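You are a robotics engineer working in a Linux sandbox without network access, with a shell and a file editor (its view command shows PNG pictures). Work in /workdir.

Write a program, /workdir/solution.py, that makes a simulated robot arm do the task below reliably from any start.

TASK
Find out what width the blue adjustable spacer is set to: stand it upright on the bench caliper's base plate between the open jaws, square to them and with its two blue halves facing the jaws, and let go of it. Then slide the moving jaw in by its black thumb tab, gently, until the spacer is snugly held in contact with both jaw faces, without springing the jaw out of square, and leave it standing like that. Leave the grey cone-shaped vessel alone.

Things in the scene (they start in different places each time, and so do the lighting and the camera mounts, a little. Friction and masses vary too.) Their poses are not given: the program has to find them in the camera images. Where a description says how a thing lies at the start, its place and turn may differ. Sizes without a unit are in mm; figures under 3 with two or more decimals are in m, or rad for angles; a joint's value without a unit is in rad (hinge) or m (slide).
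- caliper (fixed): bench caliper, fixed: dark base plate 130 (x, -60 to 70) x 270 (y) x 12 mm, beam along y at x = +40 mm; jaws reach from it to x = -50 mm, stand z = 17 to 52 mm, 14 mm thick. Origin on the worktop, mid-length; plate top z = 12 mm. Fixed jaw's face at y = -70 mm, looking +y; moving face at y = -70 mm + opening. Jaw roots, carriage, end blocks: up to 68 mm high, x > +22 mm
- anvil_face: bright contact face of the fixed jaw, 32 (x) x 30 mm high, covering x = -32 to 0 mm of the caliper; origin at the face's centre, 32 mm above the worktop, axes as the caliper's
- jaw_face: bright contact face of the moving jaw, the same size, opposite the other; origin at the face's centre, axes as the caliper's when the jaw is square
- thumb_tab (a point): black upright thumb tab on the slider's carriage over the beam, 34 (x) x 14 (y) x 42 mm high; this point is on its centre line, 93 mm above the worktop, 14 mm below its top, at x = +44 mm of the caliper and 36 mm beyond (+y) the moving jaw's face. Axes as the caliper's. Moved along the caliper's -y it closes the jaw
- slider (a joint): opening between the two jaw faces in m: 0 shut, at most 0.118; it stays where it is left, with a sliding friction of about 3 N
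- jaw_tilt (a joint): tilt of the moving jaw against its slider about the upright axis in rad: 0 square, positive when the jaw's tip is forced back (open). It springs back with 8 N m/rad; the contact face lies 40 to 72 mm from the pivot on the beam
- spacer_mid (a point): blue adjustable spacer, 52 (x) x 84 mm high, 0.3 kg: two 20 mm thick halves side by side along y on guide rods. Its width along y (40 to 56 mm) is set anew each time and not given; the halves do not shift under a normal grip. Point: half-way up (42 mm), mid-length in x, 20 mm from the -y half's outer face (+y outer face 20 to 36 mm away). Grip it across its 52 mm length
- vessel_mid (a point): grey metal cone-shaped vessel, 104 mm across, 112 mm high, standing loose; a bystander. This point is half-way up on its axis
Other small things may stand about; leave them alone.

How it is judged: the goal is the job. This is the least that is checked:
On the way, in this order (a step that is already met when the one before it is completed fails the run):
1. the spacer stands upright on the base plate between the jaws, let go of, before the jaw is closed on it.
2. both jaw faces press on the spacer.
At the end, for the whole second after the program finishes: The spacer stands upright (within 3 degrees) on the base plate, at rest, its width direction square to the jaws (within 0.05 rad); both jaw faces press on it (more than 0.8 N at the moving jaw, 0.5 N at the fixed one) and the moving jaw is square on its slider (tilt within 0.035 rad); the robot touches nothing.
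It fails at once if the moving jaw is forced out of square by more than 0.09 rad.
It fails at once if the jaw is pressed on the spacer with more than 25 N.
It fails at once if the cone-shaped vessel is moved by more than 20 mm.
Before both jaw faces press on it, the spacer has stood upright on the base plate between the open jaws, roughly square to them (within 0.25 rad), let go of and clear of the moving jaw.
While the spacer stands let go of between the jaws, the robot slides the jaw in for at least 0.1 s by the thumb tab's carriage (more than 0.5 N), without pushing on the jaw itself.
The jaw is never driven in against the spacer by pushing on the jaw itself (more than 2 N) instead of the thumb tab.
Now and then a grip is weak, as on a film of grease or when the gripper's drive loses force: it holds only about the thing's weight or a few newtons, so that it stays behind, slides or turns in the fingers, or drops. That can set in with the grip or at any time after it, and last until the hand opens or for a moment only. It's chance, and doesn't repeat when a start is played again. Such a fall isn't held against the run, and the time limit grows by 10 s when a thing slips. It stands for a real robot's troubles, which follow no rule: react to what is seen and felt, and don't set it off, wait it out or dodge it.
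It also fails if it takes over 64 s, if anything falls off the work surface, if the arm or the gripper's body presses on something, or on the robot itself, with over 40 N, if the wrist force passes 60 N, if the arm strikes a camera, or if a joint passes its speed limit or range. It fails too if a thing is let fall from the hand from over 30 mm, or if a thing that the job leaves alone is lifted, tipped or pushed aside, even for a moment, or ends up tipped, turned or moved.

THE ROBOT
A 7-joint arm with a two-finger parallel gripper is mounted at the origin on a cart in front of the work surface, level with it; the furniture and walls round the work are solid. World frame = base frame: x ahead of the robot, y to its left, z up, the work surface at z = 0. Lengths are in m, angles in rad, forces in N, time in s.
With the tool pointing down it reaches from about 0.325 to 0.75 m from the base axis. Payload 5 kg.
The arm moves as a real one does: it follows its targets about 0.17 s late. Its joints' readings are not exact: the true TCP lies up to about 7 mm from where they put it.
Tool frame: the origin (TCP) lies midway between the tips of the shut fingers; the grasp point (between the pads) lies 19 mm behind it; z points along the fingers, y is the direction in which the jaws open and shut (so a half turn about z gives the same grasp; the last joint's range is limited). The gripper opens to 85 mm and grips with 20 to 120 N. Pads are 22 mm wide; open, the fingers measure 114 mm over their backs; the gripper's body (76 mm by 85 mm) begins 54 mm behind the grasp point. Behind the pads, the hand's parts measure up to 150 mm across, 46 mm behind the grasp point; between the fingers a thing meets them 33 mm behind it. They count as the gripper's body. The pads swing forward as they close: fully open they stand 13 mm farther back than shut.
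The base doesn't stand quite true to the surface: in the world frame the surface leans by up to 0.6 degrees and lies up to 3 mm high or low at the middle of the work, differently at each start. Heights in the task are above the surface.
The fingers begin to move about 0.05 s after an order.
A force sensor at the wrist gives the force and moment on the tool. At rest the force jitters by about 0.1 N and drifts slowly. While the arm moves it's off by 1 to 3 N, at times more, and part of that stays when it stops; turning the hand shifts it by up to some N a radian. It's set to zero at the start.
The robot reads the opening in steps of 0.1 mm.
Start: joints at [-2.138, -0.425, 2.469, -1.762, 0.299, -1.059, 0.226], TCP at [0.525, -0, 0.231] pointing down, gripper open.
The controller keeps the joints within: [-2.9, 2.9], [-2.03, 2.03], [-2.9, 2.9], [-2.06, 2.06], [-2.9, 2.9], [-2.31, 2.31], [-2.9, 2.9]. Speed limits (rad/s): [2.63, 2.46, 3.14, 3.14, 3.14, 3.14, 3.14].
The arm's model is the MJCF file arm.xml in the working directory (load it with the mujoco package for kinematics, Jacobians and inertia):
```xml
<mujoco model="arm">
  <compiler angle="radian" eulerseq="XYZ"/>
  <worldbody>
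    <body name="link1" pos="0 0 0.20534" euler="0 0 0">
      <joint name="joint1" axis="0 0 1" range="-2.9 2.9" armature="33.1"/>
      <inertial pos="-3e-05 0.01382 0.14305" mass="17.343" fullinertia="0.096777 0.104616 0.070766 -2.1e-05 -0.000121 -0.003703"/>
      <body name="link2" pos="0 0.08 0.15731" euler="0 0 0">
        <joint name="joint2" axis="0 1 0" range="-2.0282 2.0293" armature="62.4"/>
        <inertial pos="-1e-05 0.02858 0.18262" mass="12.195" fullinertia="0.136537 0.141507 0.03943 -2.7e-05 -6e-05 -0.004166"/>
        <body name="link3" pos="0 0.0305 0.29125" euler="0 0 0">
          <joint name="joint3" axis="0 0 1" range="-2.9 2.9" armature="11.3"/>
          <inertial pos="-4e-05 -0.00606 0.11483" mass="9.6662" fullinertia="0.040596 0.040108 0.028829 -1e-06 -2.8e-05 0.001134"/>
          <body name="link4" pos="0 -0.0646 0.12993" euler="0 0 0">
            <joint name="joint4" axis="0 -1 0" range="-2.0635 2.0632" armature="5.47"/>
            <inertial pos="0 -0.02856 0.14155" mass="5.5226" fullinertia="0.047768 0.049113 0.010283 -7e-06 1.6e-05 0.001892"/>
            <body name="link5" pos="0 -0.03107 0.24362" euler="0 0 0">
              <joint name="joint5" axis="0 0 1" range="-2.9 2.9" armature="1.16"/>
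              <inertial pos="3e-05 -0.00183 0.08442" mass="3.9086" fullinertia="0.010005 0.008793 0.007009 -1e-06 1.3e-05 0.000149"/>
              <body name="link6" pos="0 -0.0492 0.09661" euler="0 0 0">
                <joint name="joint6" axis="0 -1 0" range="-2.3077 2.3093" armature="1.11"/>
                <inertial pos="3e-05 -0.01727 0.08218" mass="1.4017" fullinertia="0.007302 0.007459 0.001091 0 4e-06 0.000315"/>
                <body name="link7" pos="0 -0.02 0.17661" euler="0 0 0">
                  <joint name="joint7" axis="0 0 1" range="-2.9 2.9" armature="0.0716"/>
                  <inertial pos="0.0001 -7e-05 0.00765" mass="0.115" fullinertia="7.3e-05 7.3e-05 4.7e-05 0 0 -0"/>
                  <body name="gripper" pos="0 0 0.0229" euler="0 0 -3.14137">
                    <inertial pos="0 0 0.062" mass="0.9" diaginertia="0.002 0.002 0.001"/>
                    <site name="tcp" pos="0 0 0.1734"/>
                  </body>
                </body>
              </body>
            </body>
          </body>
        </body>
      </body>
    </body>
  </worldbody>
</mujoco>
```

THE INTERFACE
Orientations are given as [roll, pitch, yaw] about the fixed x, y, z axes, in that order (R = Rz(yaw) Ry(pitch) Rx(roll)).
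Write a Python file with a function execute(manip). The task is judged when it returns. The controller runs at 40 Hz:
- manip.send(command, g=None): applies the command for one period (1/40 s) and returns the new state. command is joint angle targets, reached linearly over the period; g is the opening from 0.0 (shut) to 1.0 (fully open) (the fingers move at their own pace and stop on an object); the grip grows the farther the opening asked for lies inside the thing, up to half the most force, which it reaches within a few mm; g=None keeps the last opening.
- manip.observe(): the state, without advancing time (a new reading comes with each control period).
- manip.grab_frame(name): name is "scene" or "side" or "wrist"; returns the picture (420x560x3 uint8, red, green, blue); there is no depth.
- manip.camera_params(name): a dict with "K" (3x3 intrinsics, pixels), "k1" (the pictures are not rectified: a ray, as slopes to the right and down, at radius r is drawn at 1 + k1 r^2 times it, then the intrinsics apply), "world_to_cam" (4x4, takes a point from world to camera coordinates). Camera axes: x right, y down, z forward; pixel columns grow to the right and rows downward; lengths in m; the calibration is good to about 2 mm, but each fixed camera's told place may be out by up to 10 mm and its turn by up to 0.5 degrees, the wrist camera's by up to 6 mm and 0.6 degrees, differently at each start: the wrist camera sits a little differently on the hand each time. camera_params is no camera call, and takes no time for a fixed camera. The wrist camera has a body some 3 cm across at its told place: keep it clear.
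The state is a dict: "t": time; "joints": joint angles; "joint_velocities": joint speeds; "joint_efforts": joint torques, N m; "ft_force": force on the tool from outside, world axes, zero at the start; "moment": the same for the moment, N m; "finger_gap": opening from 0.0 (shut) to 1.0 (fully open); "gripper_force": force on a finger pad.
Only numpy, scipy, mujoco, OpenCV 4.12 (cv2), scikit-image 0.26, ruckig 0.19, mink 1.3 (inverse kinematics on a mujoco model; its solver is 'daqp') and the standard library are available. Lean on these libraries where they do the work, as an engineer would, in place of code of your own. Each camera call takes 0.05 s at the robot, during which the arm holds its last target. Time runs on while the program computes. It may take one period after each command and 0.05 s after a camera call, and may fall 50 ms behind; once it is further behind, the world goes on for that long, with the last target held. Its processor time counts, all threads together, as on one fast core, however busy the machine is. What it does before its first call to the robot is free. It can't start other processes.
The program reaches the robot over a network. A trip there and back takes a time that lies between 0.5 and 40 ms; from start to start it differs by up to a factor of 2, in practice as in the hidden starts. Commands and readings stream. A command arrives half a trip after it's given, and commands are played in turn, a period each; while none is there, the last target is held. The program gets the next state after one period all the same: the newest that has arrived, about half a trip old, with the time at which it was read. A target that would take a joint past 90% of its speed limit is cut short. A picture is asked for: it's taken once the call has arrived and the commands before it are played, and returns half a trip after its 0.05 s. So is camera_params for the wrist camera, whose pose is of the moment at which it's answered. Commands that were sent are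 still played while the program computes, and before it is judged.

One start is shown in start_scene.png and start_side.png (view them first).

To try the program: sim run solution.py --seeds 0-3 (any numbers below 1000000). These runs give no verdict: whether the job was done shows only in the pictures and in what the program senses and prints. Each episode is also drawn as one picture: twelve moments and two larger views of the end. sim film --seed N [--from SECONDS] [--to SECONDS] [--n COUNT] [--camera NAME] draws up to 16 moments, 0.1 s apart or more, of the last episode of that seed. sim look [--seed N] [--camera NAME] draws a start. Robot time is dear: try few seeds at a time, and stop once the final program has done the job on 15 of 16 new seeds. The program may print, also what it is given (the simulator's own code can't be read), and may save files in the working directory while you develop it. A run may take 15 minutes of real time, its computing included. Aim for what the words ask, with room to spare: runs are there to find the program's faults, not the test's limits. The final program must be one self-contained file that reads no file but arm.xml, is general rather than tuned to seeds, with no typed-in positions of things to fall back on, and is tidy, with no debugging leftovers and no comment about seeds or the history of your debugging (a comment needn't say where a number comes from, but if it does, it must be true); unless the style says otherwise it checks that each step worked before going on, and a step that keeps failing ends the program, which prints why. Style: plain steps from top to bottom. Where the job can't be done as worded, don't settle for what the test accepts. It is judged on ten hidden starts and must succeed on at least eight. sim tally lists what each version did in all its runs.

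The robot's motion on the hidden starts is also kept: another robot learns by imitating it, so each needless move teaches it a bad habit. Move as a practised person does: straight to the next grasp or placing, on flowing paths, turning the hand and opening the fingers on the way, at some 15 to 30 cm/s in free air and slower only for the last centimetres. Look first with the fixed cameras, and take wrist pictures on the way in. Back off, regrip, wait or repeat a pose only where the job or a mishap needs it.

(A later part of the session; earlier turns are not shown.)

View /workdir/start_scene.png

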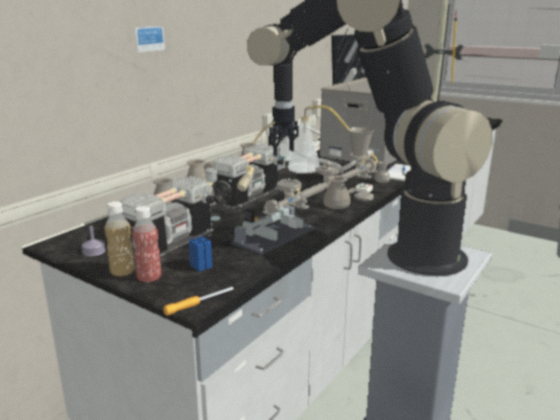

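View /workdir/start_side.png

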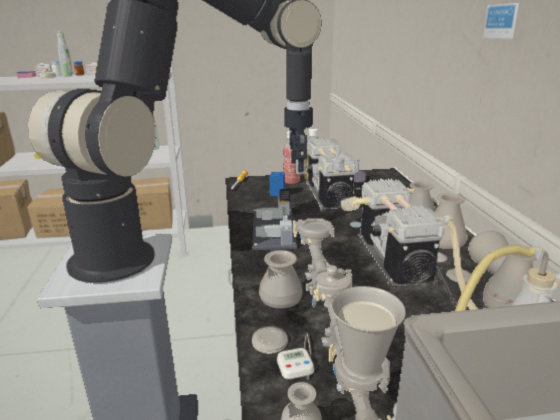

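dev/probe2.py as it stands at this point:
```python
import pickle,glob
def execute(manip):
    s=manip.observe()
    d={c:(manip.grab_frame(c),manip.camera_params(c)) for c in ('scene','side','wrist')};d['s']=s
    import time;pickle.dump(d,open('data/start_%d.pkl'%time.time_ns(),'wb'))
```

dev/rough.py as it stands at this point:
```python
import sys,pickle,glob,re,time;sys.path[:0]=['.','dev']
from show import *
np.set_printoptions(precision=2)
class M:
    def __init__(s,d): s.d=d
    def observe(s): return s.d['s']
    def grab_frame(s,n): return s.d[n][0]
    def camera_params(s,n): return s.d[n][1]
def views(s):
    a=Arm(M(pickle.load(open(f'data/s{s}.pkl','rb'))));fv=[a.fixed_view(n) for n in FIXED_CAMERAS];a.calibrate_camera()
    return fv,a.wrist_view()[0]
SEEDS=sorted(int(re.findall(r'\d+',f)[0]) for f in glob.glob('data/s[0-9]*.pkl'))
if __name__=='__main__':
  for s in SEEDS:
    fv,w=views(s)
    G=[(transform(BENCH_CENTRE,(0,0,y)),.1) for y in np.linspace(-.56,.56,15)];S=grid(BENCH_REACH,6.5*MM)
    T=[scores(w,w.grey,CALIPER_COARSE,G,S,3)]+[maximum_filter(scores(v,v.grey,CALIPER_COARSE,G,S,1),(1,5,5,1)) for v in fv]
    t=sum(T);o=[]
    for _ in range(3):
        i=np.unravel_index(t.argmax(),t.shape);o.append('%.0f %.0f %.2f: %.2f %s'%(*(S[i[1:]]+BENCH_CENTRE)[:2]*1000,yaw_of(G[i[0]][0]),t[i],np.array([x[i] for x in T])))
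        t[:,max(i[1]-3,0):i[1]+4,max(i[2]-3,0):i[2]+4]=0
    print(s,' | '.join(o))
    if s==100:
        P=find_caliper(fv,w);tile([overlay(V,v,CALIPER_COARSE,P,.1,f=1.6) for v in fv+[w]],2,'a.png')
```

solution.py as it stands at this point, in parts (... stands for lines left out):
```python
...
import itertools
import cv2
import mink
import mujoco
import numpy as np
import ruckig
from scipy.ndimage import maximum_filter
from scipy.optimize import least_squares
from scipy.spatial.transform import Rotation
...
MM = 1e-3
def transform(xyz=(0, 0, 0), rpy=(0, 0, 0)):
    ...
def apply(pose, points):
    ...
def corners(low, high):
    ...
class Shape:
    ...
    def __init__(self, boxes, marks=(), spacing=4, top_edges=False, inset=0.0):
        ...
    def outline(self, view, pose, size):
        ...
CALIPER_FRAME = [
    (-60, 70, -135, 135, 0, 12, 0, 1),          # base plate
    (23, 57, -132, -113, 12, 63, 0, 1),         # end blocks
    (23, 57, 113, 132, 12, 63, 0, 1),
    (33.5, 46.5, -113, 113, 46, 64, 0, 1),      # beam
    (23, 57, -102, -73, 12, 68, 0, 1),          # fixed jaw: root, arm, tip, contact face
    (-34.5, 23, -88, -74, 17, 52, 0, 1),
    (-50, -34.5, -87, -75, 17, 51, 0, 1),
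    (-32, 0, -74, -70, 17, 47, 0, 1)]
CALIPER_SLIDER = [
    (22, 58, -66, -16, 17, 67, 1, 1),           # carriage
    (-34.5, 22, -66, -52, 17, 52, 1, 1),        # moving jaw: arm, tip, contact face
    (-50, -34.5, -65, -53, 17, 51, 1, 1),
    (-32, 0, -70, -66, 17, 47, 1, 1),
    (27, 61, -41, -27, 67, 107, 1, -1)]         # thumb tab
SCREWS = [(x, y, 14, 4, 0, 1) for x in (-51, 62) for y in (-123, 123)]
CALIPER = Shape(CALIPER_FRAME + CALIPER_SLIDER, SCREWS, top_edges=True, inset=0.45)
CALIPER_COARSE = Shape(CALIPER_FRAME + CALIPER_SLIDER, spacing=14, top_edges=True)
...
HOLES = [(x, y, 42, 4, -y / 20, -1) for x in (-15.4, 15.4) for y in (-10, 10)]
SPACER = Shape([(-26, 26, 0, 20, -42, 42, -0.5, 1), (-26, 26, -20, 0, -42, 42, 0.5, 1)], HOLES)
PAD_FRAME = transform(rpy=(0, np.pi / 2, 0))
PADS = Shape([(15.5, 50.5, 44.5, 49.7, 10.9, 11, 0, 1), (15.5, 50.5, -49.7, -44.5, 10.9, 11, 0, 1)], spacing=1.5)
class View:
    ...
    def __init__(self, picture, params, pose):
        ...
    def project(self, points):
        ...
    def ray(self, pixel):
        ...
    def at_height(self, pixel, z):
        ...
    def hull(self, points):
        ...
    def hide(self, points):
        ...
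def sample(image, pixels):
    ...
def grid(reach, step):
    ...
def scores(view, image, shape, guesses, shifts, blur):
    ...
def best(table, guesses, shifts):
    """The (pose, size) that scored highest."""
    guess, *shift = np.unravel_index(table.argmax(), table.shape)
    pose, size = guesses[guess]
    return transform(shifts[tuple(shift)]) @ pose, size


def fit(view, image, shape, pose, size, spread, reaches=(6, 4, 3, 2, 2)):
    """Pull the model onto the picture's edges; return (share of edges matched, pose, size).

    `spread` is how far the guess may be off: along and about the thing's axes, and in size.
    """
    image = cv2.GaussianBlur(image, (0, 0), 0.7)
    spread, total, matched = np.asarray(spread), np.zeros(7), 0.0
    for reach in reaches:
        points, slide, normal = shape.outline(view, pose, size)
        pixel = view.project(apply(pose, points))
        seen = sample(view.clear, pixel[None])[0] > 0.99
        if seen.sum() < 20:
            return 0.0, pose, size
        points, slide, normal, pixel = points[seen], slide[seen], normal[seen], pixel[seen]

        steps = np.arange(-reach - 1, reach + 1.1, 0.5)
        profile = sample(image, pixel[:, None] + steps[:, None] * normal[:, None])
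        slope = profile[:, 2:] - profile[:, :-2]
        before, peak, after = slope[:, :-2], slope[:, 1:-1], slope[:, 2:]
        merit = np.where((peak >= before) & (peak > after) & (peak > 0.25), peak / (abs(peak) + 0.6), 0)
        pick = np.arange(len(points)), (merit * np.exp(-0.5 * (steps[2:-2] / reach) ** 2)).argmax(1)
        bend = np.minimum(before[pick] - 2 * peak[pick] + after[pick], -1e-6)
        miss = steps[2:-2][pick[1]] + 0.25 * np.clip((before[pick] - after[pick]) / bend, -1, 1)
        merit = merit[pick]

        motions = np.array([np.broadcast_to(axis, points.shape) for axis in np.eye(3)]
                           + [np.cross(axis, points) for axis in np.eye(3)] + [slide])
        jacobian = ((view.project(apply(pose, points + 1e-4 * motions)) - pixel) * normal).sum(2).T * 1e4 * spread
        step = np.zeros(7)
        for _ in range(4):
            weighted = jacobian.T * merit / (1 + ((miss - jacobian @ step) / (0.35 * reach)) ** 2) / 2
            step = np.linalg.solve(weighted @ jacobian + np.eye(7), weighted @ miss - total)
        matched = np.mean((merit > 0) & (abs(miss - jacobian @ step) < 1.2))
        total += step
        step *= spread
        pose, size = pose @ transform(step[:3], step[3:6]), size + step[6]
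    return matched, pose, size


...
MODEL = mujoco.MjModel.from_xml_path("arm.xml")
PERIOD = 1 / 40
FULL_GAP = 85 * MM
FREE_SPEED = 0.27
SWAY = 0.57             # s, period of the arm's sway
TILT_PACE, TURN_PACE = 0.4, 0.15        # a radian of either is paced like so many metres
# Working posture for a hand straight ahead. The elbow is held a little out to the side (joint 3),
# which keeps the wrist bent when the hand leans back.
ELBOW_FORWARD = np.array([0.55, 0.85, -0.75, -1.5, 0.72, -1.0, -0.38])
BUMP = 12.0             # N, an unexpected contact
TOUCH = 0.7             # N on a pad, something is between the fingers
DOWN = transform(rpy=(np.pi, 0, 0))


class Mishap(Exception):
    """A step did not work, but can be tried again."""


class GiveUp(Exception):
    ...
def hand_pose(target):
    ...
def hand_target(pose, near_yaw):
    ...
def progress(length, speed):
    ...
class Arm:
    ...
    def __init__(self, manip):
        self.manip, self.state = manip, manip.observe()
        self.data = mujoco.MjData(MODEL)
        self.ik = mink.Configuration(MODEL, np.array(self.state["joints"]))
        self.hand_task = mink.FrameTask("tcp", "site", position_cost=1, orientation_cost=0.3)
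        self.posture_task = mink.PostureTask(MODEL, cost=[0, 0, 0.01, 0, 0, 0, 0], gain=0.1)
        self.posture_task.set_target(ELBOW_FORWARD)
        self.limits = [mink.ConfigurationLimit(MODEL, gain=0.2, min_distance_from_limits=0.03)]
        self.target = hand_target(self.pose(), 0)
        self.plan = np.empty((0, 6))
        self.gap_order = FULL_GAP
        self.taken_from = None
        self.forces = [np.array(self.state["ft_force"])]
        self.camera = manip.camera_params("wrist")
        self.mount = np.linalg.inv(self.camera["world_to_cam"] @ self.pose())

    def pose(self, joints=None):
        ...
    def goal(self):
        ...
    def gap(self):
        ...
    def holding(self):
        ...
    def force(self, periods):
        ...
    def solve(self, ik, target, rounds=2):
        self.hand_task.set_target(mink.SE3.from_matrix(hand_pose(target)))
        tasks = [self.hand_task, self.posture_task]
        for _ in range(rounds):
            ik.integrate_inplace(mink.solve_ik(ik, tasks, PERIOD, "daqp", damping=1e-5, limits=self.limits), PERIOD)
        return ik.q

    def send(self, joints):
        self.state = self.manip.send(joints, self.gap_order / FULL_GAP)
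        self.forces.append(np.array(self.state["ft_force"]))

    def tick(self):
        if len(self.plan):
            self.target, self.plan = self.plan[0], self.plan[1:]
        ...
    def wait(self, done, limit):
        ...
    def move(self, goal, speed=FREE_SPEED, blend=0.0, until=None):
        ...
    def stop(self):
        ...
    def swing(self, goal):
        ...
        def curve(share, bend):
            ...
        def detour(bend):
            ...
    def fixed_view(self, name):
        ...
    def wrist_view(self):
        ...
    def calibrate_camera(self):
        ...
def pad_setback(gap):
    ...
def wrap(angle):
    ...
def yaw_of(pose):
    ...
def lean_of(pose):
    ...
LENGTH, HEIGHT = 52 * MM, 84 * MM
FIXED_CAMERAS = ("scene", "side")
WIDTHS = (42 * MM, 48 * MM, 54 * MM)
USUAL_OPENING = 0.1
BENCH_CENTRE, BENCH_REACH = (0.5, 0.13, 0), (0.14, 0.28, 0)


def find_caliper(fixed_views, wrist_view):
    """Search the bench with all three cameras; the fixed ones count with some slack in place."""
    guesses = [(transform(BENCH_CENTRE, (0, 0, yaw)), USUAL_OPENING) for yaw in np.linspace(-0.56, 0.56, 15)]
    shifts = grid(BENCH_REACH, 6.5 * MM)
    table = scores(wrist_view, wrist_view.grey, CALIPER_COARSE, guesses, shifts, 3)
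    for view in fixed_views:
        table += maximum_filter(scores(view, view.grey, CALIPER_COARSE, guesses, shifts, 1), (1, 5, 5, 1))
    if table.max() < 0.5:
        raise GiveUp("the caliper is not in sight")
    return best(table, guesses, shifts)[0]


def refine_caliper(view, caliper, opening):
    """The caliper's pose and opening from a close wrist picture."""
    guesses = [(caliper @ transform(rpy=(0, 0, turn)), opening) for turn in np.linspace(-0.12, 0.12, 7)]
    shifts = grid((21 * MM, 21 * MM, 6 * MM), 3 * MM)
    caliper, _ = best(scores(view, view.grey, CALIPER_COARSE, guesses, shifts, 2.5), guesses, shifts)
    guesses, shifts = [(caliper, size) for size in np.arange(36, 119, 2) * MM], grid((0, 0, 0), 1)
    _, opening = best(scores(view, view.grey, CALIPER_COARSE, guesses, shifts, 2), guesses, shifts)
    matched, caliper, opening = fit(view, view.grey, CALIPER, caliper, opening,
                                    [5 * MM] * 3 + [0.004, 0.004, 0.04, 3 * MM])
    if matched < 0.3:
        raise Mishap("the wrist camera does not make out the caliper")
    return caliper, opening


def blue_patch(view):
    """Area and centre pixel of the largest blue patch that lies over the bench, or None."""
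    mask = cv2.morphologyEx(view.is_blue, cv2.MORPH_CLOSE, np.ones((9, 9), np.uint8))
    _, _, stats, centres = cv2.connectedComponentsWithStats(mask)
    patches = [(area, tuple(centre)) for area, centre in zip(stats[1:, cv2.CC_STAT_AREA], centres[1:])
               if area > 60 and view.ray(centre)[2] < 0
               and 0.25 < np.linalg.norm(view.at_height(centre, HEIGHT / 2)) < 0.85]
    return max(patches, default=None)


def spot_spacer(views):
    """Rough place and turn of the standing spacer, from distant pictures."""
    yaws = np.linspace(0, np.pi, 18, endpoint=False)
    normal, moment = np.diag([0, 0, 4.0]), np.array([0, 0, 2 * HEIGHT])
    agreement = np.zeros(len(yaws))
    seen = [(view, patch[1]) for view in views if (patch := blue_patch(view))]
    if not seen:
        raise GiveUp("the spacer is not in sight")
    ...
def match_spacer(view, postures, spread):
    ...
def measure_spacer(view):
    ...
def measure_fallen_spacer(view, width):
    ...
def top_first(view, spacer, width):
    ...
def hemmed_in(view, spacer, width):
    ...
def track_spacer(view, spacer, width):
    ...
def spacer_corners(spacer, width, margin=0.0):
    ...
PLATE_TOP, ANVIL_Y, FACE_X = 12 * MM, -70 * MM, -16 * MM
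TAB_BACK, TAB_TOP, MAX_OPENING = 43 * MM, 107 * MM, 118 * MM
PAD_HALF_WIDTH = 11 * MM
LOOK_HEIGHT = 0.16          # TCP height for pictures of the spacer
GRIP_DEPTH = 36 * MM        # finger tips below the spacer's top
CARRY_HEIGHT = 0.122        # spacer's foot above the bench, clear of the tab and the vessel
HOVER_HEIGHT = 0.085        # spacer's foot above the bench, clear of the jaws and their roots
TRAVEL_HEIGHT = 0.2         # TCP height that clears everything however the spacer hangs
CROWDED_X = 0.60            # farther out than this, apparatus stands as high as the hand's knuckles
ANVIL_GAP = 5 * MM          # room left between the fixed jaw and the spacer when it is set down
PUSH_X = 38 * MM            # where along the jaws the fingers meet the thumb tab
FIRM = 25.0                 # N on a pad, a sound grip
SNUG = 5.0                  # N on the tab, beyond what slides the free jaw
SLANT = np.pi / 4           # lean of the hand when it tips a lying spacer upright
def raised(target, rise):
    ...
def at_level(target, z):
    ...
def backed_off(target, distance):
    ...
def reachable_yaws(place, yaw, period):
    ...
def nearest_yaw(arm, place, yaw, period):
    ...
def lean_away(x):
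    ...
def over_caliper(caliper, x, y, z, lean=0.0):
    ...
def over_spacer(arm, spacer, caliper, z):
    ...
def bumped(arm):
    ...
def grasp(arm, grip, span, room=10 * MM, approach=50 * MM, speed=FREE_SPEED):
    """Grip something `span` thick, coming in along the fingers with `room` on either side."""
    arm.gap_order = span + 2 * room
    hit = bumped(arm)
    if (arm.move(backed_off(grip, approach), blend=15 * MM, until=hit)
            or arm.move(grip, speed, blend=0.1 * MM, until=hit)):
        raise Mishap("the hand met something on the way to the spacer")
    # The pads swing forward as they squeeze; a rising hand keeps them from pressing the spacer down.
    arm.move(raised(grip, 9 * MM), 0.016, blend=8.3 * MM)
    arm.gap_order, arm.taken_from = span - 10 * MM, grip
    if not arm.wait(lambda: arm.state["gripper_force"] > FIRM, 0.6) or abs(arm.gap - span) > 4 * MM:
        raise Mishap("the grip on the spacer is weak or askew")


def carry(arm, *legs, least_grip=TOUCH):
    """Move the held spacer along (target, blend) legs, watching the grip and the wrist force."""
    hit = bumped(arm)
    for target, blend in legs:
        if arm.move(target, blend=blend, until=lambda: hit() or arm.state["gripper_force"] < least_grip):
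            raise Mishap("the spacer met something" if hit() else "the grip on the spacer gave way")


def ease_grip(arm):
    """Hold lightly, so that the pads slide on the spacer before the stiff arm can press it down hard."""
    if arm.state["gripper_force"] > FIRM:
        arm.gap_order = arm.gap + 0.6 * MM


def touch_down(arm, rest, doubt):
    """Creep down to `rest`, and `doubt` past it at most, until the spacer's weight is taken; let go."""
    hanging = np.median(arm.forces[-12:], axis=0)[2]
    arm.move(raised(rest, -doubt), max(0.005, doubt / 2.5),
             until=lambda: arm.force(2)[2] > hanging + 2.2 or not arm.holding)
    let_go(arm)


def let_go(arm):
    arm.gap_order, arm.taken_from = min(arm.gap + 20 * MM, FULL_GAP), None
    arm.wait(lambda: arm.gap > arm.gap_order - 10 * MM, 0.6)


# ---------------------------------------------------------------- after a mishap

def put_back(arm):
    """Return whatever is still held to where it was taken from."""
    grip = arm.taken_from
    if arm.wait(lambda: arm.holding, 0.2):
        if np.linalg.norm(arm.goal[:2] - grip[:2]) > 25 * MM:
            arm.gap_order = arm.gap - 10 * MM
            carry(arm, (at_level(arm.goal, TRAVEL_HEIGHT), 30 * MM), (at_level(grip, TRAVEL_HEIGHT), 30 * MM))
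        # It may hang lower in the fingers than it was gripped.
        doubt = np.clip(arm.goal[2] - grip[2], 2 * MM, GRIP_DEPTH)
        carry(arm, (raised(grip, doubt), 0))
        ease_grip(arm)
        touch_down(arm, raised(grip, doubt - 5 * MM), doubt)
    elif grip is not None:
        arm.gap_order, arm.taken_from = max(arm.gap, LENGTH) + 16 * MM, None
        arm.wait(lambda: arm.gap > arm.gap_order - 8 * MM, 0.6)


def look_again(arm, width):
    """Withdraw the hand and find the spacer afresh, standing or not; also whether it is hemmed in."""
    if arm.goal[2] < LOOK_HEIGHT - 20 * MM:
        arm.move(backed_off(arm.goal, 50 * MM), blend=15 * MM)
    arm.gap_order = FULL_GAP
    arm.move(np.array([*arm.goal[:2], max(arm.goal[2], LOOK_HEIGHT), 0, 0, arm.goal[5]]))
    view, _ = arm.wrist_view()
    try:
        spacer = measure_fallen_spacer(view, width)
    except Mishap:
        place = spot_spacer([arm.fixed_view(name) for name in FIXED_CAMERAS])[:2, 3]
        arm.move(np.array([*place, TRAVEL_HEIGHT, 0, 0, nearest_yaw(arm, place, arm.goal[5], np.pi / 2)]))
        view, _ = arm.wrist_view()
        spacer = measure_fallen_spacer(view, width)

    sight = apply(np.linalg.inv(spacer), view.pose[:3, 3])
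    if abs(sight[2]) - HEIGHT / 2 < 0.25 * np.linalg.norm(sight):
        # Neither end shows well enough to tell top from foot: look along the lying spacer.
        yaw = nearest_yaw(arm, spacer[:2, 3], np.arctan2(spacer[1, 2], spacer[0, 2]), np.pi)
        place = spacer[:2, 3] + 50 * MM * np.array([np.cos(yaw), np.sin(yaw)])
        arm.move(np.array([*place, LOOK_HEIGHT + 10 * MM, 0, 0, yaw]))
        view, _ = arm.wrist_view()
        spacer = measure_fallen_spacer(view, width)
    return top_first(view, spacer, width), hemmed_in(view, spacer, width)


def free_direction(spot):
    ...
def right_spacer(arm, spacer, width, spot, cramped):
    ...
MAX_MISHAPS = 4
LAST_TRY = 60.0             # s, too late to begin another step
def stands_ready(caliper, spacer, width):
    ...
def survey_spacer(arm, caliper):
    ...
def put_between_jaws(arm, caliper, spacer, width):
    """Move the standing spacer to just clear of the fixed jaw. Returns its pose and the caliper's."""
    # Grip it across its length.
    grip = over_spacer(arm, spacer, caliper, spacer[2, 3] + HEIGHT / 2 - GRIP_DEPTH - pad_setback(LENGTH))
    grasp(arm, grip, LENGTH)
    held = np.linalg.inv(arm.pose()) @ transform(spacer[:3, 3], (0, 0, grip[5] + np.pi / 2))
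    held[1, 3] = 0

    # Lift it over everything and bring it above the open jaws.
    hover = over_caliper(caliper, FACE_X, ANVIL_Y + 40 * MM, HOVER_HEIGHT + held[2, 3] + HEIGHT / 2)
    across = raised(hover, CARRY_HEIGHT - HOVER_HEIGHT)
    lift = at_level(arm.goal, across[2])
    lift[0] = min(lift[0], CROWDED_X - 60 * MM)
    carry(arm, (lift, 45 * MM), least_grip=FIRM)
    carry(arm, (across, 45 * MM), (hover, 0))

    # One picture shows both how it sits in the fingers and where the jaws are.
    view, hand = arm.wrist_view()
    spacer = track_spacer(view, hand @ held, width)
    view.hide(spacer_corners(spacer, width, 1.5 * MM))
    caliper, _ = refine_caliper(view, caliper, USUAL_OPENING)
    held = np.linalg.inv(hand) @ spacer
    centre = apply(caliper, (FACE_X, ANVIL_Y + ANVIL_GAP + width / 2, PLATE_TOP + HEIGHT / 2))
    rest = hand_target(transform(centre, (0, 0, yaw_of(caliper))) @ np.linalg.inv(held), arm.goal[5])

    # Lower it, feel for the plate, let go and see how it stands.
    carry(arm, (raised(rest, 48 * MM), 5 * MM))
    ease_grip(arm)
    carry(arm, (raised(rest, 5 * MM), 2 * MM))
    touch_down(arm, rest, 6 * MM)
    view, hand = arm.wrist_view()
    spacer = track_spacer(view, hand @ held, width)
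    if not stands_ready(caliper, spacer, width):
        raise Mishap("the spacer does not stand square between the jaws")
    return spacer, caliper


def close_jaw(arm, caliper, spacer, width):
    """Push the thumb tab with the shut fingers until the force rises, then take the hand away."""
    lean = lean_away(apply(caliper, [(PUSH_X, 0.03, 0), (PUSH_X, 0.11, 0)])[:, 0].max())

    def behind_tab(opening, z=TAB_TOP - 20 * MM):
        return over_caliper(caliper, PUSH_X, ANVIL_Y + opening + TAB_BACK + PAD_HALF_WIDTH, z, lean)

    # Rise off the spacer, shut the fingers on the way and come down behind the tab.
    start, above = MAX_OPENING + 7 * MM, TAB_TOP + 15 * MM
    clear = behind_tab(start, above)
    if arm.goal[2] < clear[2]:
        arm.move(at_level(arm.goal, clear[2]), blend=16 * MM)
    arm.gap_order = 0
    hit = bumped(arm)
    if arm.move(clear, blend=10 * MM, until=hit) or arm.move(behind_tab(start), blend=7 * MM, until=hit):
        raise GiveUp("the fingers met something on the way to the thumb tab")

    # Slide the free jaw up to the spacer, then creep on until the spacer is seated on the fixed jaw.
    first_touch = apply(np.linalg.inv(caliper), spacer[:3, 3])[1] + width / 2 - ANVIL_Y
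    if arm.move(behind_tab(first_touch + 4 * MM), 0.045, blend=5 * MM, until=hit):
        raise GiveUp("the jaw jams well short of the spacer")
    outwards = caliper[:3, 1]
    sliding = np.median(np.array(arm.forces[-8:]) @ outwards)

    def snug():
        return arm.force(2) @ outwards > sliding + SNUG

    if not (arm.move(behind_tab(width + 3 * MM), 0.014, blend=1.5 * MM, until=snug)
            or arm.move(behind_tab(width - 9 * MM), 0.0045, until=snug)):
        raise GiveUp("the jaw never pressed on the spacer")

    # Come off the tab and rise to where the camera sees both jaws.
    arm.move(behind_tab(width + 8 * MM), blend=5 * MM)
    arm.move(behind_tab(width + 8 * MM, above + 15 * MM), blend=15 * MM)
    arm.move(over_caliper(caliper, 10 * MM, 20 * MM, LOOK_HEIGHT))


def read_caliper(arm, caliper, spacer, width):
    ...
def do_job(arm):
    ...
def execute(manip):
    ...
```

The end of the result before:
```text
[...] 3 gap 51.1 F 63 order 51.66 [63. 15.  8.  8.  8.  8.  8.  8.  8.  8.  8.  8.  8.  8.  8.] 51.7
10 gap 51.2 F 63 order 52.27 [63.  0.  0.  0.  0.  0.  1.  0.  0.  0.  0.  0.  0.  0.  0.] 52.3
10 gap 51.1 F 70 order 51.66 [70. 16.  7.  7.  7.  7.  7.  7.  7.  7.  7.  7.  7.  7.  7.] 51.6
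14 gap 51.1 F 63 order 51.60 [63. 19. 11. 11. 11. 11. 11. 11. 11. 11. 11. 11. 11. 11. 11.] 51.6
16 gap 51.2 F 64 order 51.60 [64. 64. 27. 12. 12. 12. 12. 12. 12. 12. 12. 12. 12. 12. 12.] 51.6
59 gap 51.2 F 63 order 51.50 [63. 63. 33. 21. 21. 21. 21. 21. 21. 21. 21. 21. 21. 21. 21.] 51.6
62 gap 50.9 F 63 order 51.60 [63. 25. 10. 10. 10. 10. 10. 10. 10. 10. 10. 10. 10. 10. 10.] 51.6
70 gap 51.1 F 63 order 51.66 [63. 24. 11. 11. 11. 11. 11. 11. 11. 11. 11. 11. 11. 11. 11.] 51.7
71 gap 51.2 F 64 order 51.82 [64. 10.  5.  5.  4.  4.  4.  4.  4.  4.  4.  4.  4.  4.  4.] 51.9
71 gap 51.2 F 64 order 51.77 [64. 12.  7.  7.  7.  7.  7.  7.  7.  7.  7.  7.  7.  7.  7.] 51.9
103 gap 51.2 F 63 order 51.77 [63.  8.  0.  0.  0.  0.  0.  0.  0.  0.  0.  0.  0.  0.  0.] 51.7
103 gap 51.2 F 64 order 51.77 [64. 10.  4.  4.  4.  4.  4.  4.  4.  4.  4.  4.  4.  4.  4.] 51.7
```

```bash
cd /workdir && python - <<'E'
import numpy as np
for g in (.0006,.0008):
  for k,x0 in ((120,.52),(80,.8),(55,1.15)):
    for d in (3,6):
        x=[0.]*d+[.1];F=[]
        for i in range(90):
            f=np.clip(k*(x0-x[-d]),0,63);F.append(f);x.append(x[-1]+g*(f-14))
        print(g,k,d,'min %.1f'%min(F),'at 1,1.5,2s',np.round([F[40],F[60],F[80]]))
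s=open('solution.py').read()
def R(a,b):
    global s
    assert s.count(a)==1,(a,s.count(a)); s=s.replace(a,b)
R("        self.gap_order = FULL_GAP\n","        self.gap_order, self.easing = FULL_GAP, False\n")
R('''    def send(self, joints):
''','''    def set_gap(self, gap):
        self.gap_order, self.easing = min(gap, FULL_GAP), False

    def ease_grip(self):
        """Go over to a light hold, so that the pads slide before the stiff arm can press the load down hard."""
        if not self.easing:
            self.gap_order, self.easing = self.gap + 0.1 * MM, True

    def send(self, joints):
        if self.easing:
            self.gap_order += EASE_GAIN * (self.state["gripper_force"] - LIGHT)
''')
R('''DOWN = transform(rpy=(np.pi, 0, 0))
''','''LIGHT = 14.0            # N on a pad, a light but safe hold
EASE_GAIN = 0.0007 * MM  # opening per period and newton, slow enough not to overshoot
DOWN = transform(rpy=(np.pi, 0, 0))
''')
a=s.index("def ease_grip(arm):");b=s.index("def touch_down(");s=s[:a]+s[b:]
R("    arm.gap_order = span + 2 * room\n","    arm.set_gap(span + 2 * room)\n")
R("    arm.gap_order, arm.taken_from = span - 10 * MM, grip\n","    arm.set_gap(span - 10 * MM)\n    arm.taken_from = grip\n")
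R("    arm.gap_order, arm.taken_from = min(arm.gap + 20 * MM, FULL_GAP), None\n","    arm.set_gap(max(arm.gap + 20 * MM, LENGTH + 16 * MM))\n    arm.taken_from = None\n")
R("            arm.gap_order = arm.gap - 10 * MM\n","            arm.set_gap(arm.gap - 10 * MM)\n")
R('''        carry(arm, (raised(grip, doubt), 0))
        ease_grip(arm)
''','''        arm.ease_grip()
        carry(arm, (raised(grip, doubt), 0))
''')
R('''        arm.gap_order, arm.taken_from = max(arm.gap, LENGTH) + 16 * MM, None
        arm.wait(lambda: arm.gap > arm.gap_order - 8 * MM, 0.6)
''','''        let_go(arm)
''')
R("    arm.gap_order = FULL_GAP\n","    arm.set_gap(FULL_GAP)\n")
R("    arm.gap_order = 0\n","    arm.set_gap(0)\n")
R('''    ease_grip(arm)
    carry(arm, (raised(rest, 11 * MM), 2 * MM))''','''    arm.ease_grip()
    carry(arm, (raised(rest, 11 * MM), 2 * MM))''')
R('''    carry(arm, (raised(rest, 48 * MM), 5 * MM))
    ease_grip(arm)
    carry(arm, (raised(rest, 5 * MM), 2 * MM))
''','''    arm.ease_grip()
    carry(arm, (raised(rest, 48 * MM), 5 * MM), (raised(rest, 5 * MM), 2 * MM))
''')
open('solution.py','w').write(s)
E
grep -n "gap_order\|ease_grip" solution.py
for s in 104 105 106 107 108 109 110 111 112 113; do sim run dev/probe2.py --seeds $s | head -1; mv data/start_*.pkl data/s$s.pkl; done; python dev/rough.py | tail -10
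```

```text
0.0006 120 3 min 14.0 at 1,1.5,2s [15. 14. 14.]
0.0006 120 6 min 14.0 at 1,1.5,2s [14. 14. 14.]
0.0006 80 3 min 14.3 at 1,1.5,2s [19. 16. 15.]
0.0006 80 6 min 14.1 at 1,1.5,2s [18. 15. 14.]
0.0006 55 3 min 15.9 at 1,1.5,2s [25. 19. 17.]
0.0006 55 6 min 15.3 at 1,1.5,2s [24. 18. 16.]
0.0008 120 3 min 14.0 at 1,1.5,2s [14. 14. 14.]
0.0008 120 6 min 10.7 at 1,1.5,2s [14. 14. 14.]
0.0008 80 3 min 14.0 at 1,1.5,2s [16. 14. 14.]
0.0008 80 6 min 14.0 at 1,1.5,2s [15. 14. 14.]
0.0008 55 3 min 14.6 at 1,1.5,2s [21. 16. 15.]
0.0008 55 6 min 14.3 at 1,1.5,2s [19. 16. 14.]
293:        self.gap_order, self.easing = FULL_GAP, False
329:        self.gap_order, self.easing = min(gap, FULL_GAP), False
331:    def ease_grip(self):
334:            self.gap_order, self.easing = self.gap + 0.1 * MM, True
338:            self.gap_order += EASE_GAIN * (self.state["gripper_force"] - LIGHT)
339:        self.state = self.manip.send(joints, self.gap_order / FULL_GAP)
696:    arm.wait(lambda: arm.gap > arm.gap_order - 10 * MM, 0.6)
710:        arm.ease_grip()
800:    arm.ease_grip()
857:    arm.ease_grip()
seed 104: ran (1.46 s)
seed 105: ran (1.47 s)
seed 106: ran (1.46 s)
seed 107: ran (1.47 s)
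seed 108: ran (1.47 s)
seed 109: ran (1.47 s)
seed 110: ran (1.47 s)
seed 111: ran (1.46 s)
seed 112: ran (1.46 s)
seed 113: ran (1.47 s)
104 474 266 -0.24: 0.82 [0.18 0.29 0.34] | 468 241 -0.24: 0.70 [0.07 0.29 0.34] | 448 266 -0.24: 0.56 [0.05 0.21 0.3 ]
105 480 247 -0.08: 0.86 [0.13 0.29 0.43] | 480 273 -0.08: 0.83 [0.12 0.28 0.43] | 506 247 -0.08: 0.68 [0.02 0.36 0.3 ]
106 448 215 -0.08: 1.02 [0.31 0.35 0.35] | 448 188 -0.08: 0.96 [0.15 0.34 0.47] | 442 162 -0.08: 0.81 [0.21 0.17 0.43]
107 474 273 0.00: 0.91 [0.21 0.33 0.36] | 474 247 0.00: 0.72 [0.07 0.23 0.43] | 448 273 0.00: 0.63 [0.06 0.21 0.36]
108 435 234 -0.16: 1.08 [0.27 0.34 0.48] | 428 202 -0.16: 0.86 [0.16 0.39 0.31] | 435 260 -0.16: 0.75 [0.13 0.14 0.48]
109 526 273 -0.16: 0.89 [0.23 0.25 0.41] | 526 299 -0.16: 0.71 [0.07 0.25 0.4 ] | 500 280 -0.16: 0.56 [0.11 0.27 0.18]
110 435 188 -0.08: 0.98 [0.33 0.28 0.36] | 435 162 -0.08: 0.75 [0.14 0.21 0.39] | 435 215 -0.08: 0.62 [0.08 0.25 0.29]
111 552 234 0.00: 0.96 [0.29 0.27 0.4 ] | 552 208 0.00: 0.67 [0.12 0.27 0.29] | 526 234 0.16: 0.57 [0.14 0.25 0.18]
112 487 208 -0.24: 0.92 [0.34 0.31 0.27] | 480 182 -0.24: 0.76 [0.16 0.3  0.3 ] | 513 202 -0.24: 0.56 [0.09 0.31 0.16]
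113 520 247 0.00: 1.06 [0.27 0.35 0.44] | 520 221 0.00: 0.88 [0.12 0.35 0.41] | 520 195 0.00: 0.59 [0.18 0.15 0.27]
```

```bash
cd /workdir && python - <<'E'
s=open('solution.py').read()
def R(a,b):
    global s
    assert s.count(a)==1,(a,s.count(a)); s=s.replace(a,b)
R('''        if not self.easing:
            self.gap_order, self.easing = self.gap + 0.1 * MM, True
''','''        if not self.easing:
            self.gap_order, self.easing = self.gap + 0.01 * MM * (self.state["gripper_force"] - 50), True
''')
R('''def fit(view,''','''def peaks(table, guesses, shifts, count, apart):
    """The highest (score, pose, size) that lie more than `apart` from each other."""
    table = table.copy()
    for _ in range(count):
        yield table.max(), *best(table, guesses, shifts)
        top = shifts[np.unravel_index(table.argmax(), table.shape)[1:]]
        table[:, np.linalg.norm((shifts - top)[..., :2], axis=-1) <= apart] = -np.inf


def fit(view,''')
a=s.index("def find_caliper(");b=s.index("def blue_patch(")
s=s[:a]+'''def find_caliper(fixed_views, wrist_view):
    """Search the bench with all three cameras; the fixed ones count with some slack in place."""
    guesses = [(transform(BENCH_CENTRE, (0, 0, yaw)), USUAL_OPENING) for yaw in np.linspace(-0.56, 0.56, 15)]
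    shifts = grid(BENCH_REACH, 6.5 * MM)
    table = scores(wrist_view, wrist_view.grey, CALIPER_COARSE, guesses, shifts, 3)
    for view in fixed_views:
        table += maximum_filter(scores(view, view.grey, CALIPER_COARSE, guesses, shifts, 1), (1, 5, 5, 1))
    if table.max() < 0.5:
        raise GiveUp("the caliper is not in sight")

    # Shifted along its beam the caliper looks much the same; a finer search in the wrist picture decides.
    finalists, near = [], grid((8 * MM, 8 * MM, 8 * MM), 2 * MM)
    for score, pose, size in peaks(table, guesses, shifts, 4, 15 * MM):
        turned = [(pose @ transform(rpy=(0, 0, turn)), size) for turn in (-0.04, 0, 0.04)]
        fine = scores(wrist_view, wrist_view.grey, CALIPER_COARSE, turned, near, 1.5)
        finalists.append((score + 3 * fine.max(), best(fine, turned, near)[0]))
    caliper = max(finalists, key=lambda finalist: finalist[0])[1]
    caliper[2, 3] = 0
    return caliper


def refine_caliper(view, caliper, opening):
    """The caliper's pose and opening from a close wrist picture."""
    guesses = [(caliper @ transform(rpy=(0, 0, turn)), opening) for turn in np.linspace(-0.12, 0.12, 7)]
    shifts = grid((24 * MM, 42 * MM, 6 * MM), 3 * MM)
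    table, fits = scores(view, view.grey, CALIPER_COARSE, guesses, shifts, 2.5), []
    for _, pose, _ in peaks(table, guesses, shifts, 3, 10 * MM):
        sized, here = [(pose, size) for size in np.arange(36, 119, 2) * MM], grid((0, 0, 0), 1)
        _, size = best(scores(view, view.grey, CALIPER_COARSE, sized, here, 2), sized, here)
        fits.append(fit(view, view.grey, CALIPER, pose, size, [5 * MM] * 3 + [0.004, 0.004, 0.04, 3 * MM]))
        if fits[-1][0] > 0.55:
            break
    matched, caliper, opening = max(fits, key=lambda result: result[0])
    if matched < 0.35:
        raise Mishap("the wrist camera does not make out the caliper")
    return caliper, opening


'''+s[b:]
open('solution.py','w').write(s)
E
cat > dev/rough2.py <<'E'
from rough import *
import solution as S_
import inspect
src=inspect.getsource(find_caliper).replace("    caliper = max(final","    print(' | '.join('%.0f %.0f %.0f %.2f: %.2f'%(*p[:3,3]*1000,yaw_of(p),q) for q,p in sorted(finalists,key=lambda f:-f[0])),end=' ')\n    caliper = max(final")
exec(src)
for s in SEEDS:
    fv,w=views(s);print(s,end=' ');t=time.process_time();find_caliper(fv,w);print('t %.2f'%(time.process_time()-t))
# refine with a wrong rough pose
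rng=np.random.default_rng(0)
for s in (0,2,3,10,14,16,59,62,70,71,103):
    log,fr,ev=load(s);cal=[e for e in ev if e[0]=='fit' and e[4]=='CALIPER']
    for e in cal[-2:]:
        st=fr[e[2]][2];a=Arm.__new__(Arm);v=View(fr[e[2]][1],WP,e[3]);hand=fk(st['joints']);gap=st['finger_gap']*.085;half,tip=gap/2,-pad_setback(gap)
        for side in (-1,1):
            for wide,inner,outer,front in ((13,-1,10,2),(15,3,22,-6),(22,-6,50,-42)):
                v.hide(apply(hand,corners((-wide*MM,side*(half+inner*MM),-0.09),(wide*MM,side*(half+outer*MM),tip+front*MM))))
        sp=max((x[5] for x in ev if x[0]=='fit' and x[4]=='SPACER' and x[2]==e[2]),key=lambda r:r[0]);v.hide(spacer_corners(sp[1],sp[2],.0015))
        C=e[5][1];o=[];f=S_.fit;Q=[]
        S_.fit=lambda *a,**k:(r:=f(*a,**k),Q.append(r[0]))[0]
        for dy in (-.033,-.026,0,.026,.033):
            G=transform((C[0,3]+rng.uniform(-.01,.01),C[1,3]+dy,0),(0,0,yaw_of(C)+rng.uniform(-.05,.05)));t=time.process_time();Q.clear()
            try: P,op=refine_caliper(v,G,.1 if e is cal[-2] else sp[2]);o.append('%.1f/%.2f/%d'%(np.linalg.norm(P[:3,3]-C[:3,3])*1000,max(Q),len(Q)))
            except Mishap: o.append('FAIL')
        S_.fit=f
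        print(s,o,'t %.2f'%(time.process_time()-t))
E
cd /workdir && PYTHONPATH=dev python dev/rough2.py
```

```text
Traceback (most recent call last):
  File "/workdir/dev/rough2.py", line 1, in <module>
    from rough import *
  File "/workdir/dev/rough.py", line 2, in <module>
    from show import *
  File "/workdir/dev/show.py", line 2, in <module>
    import solution as V
  File "/workdir/solution.py", line 8, in <module>
    import cv2
ModuleNotFoundError: No module named 'cv2'
```

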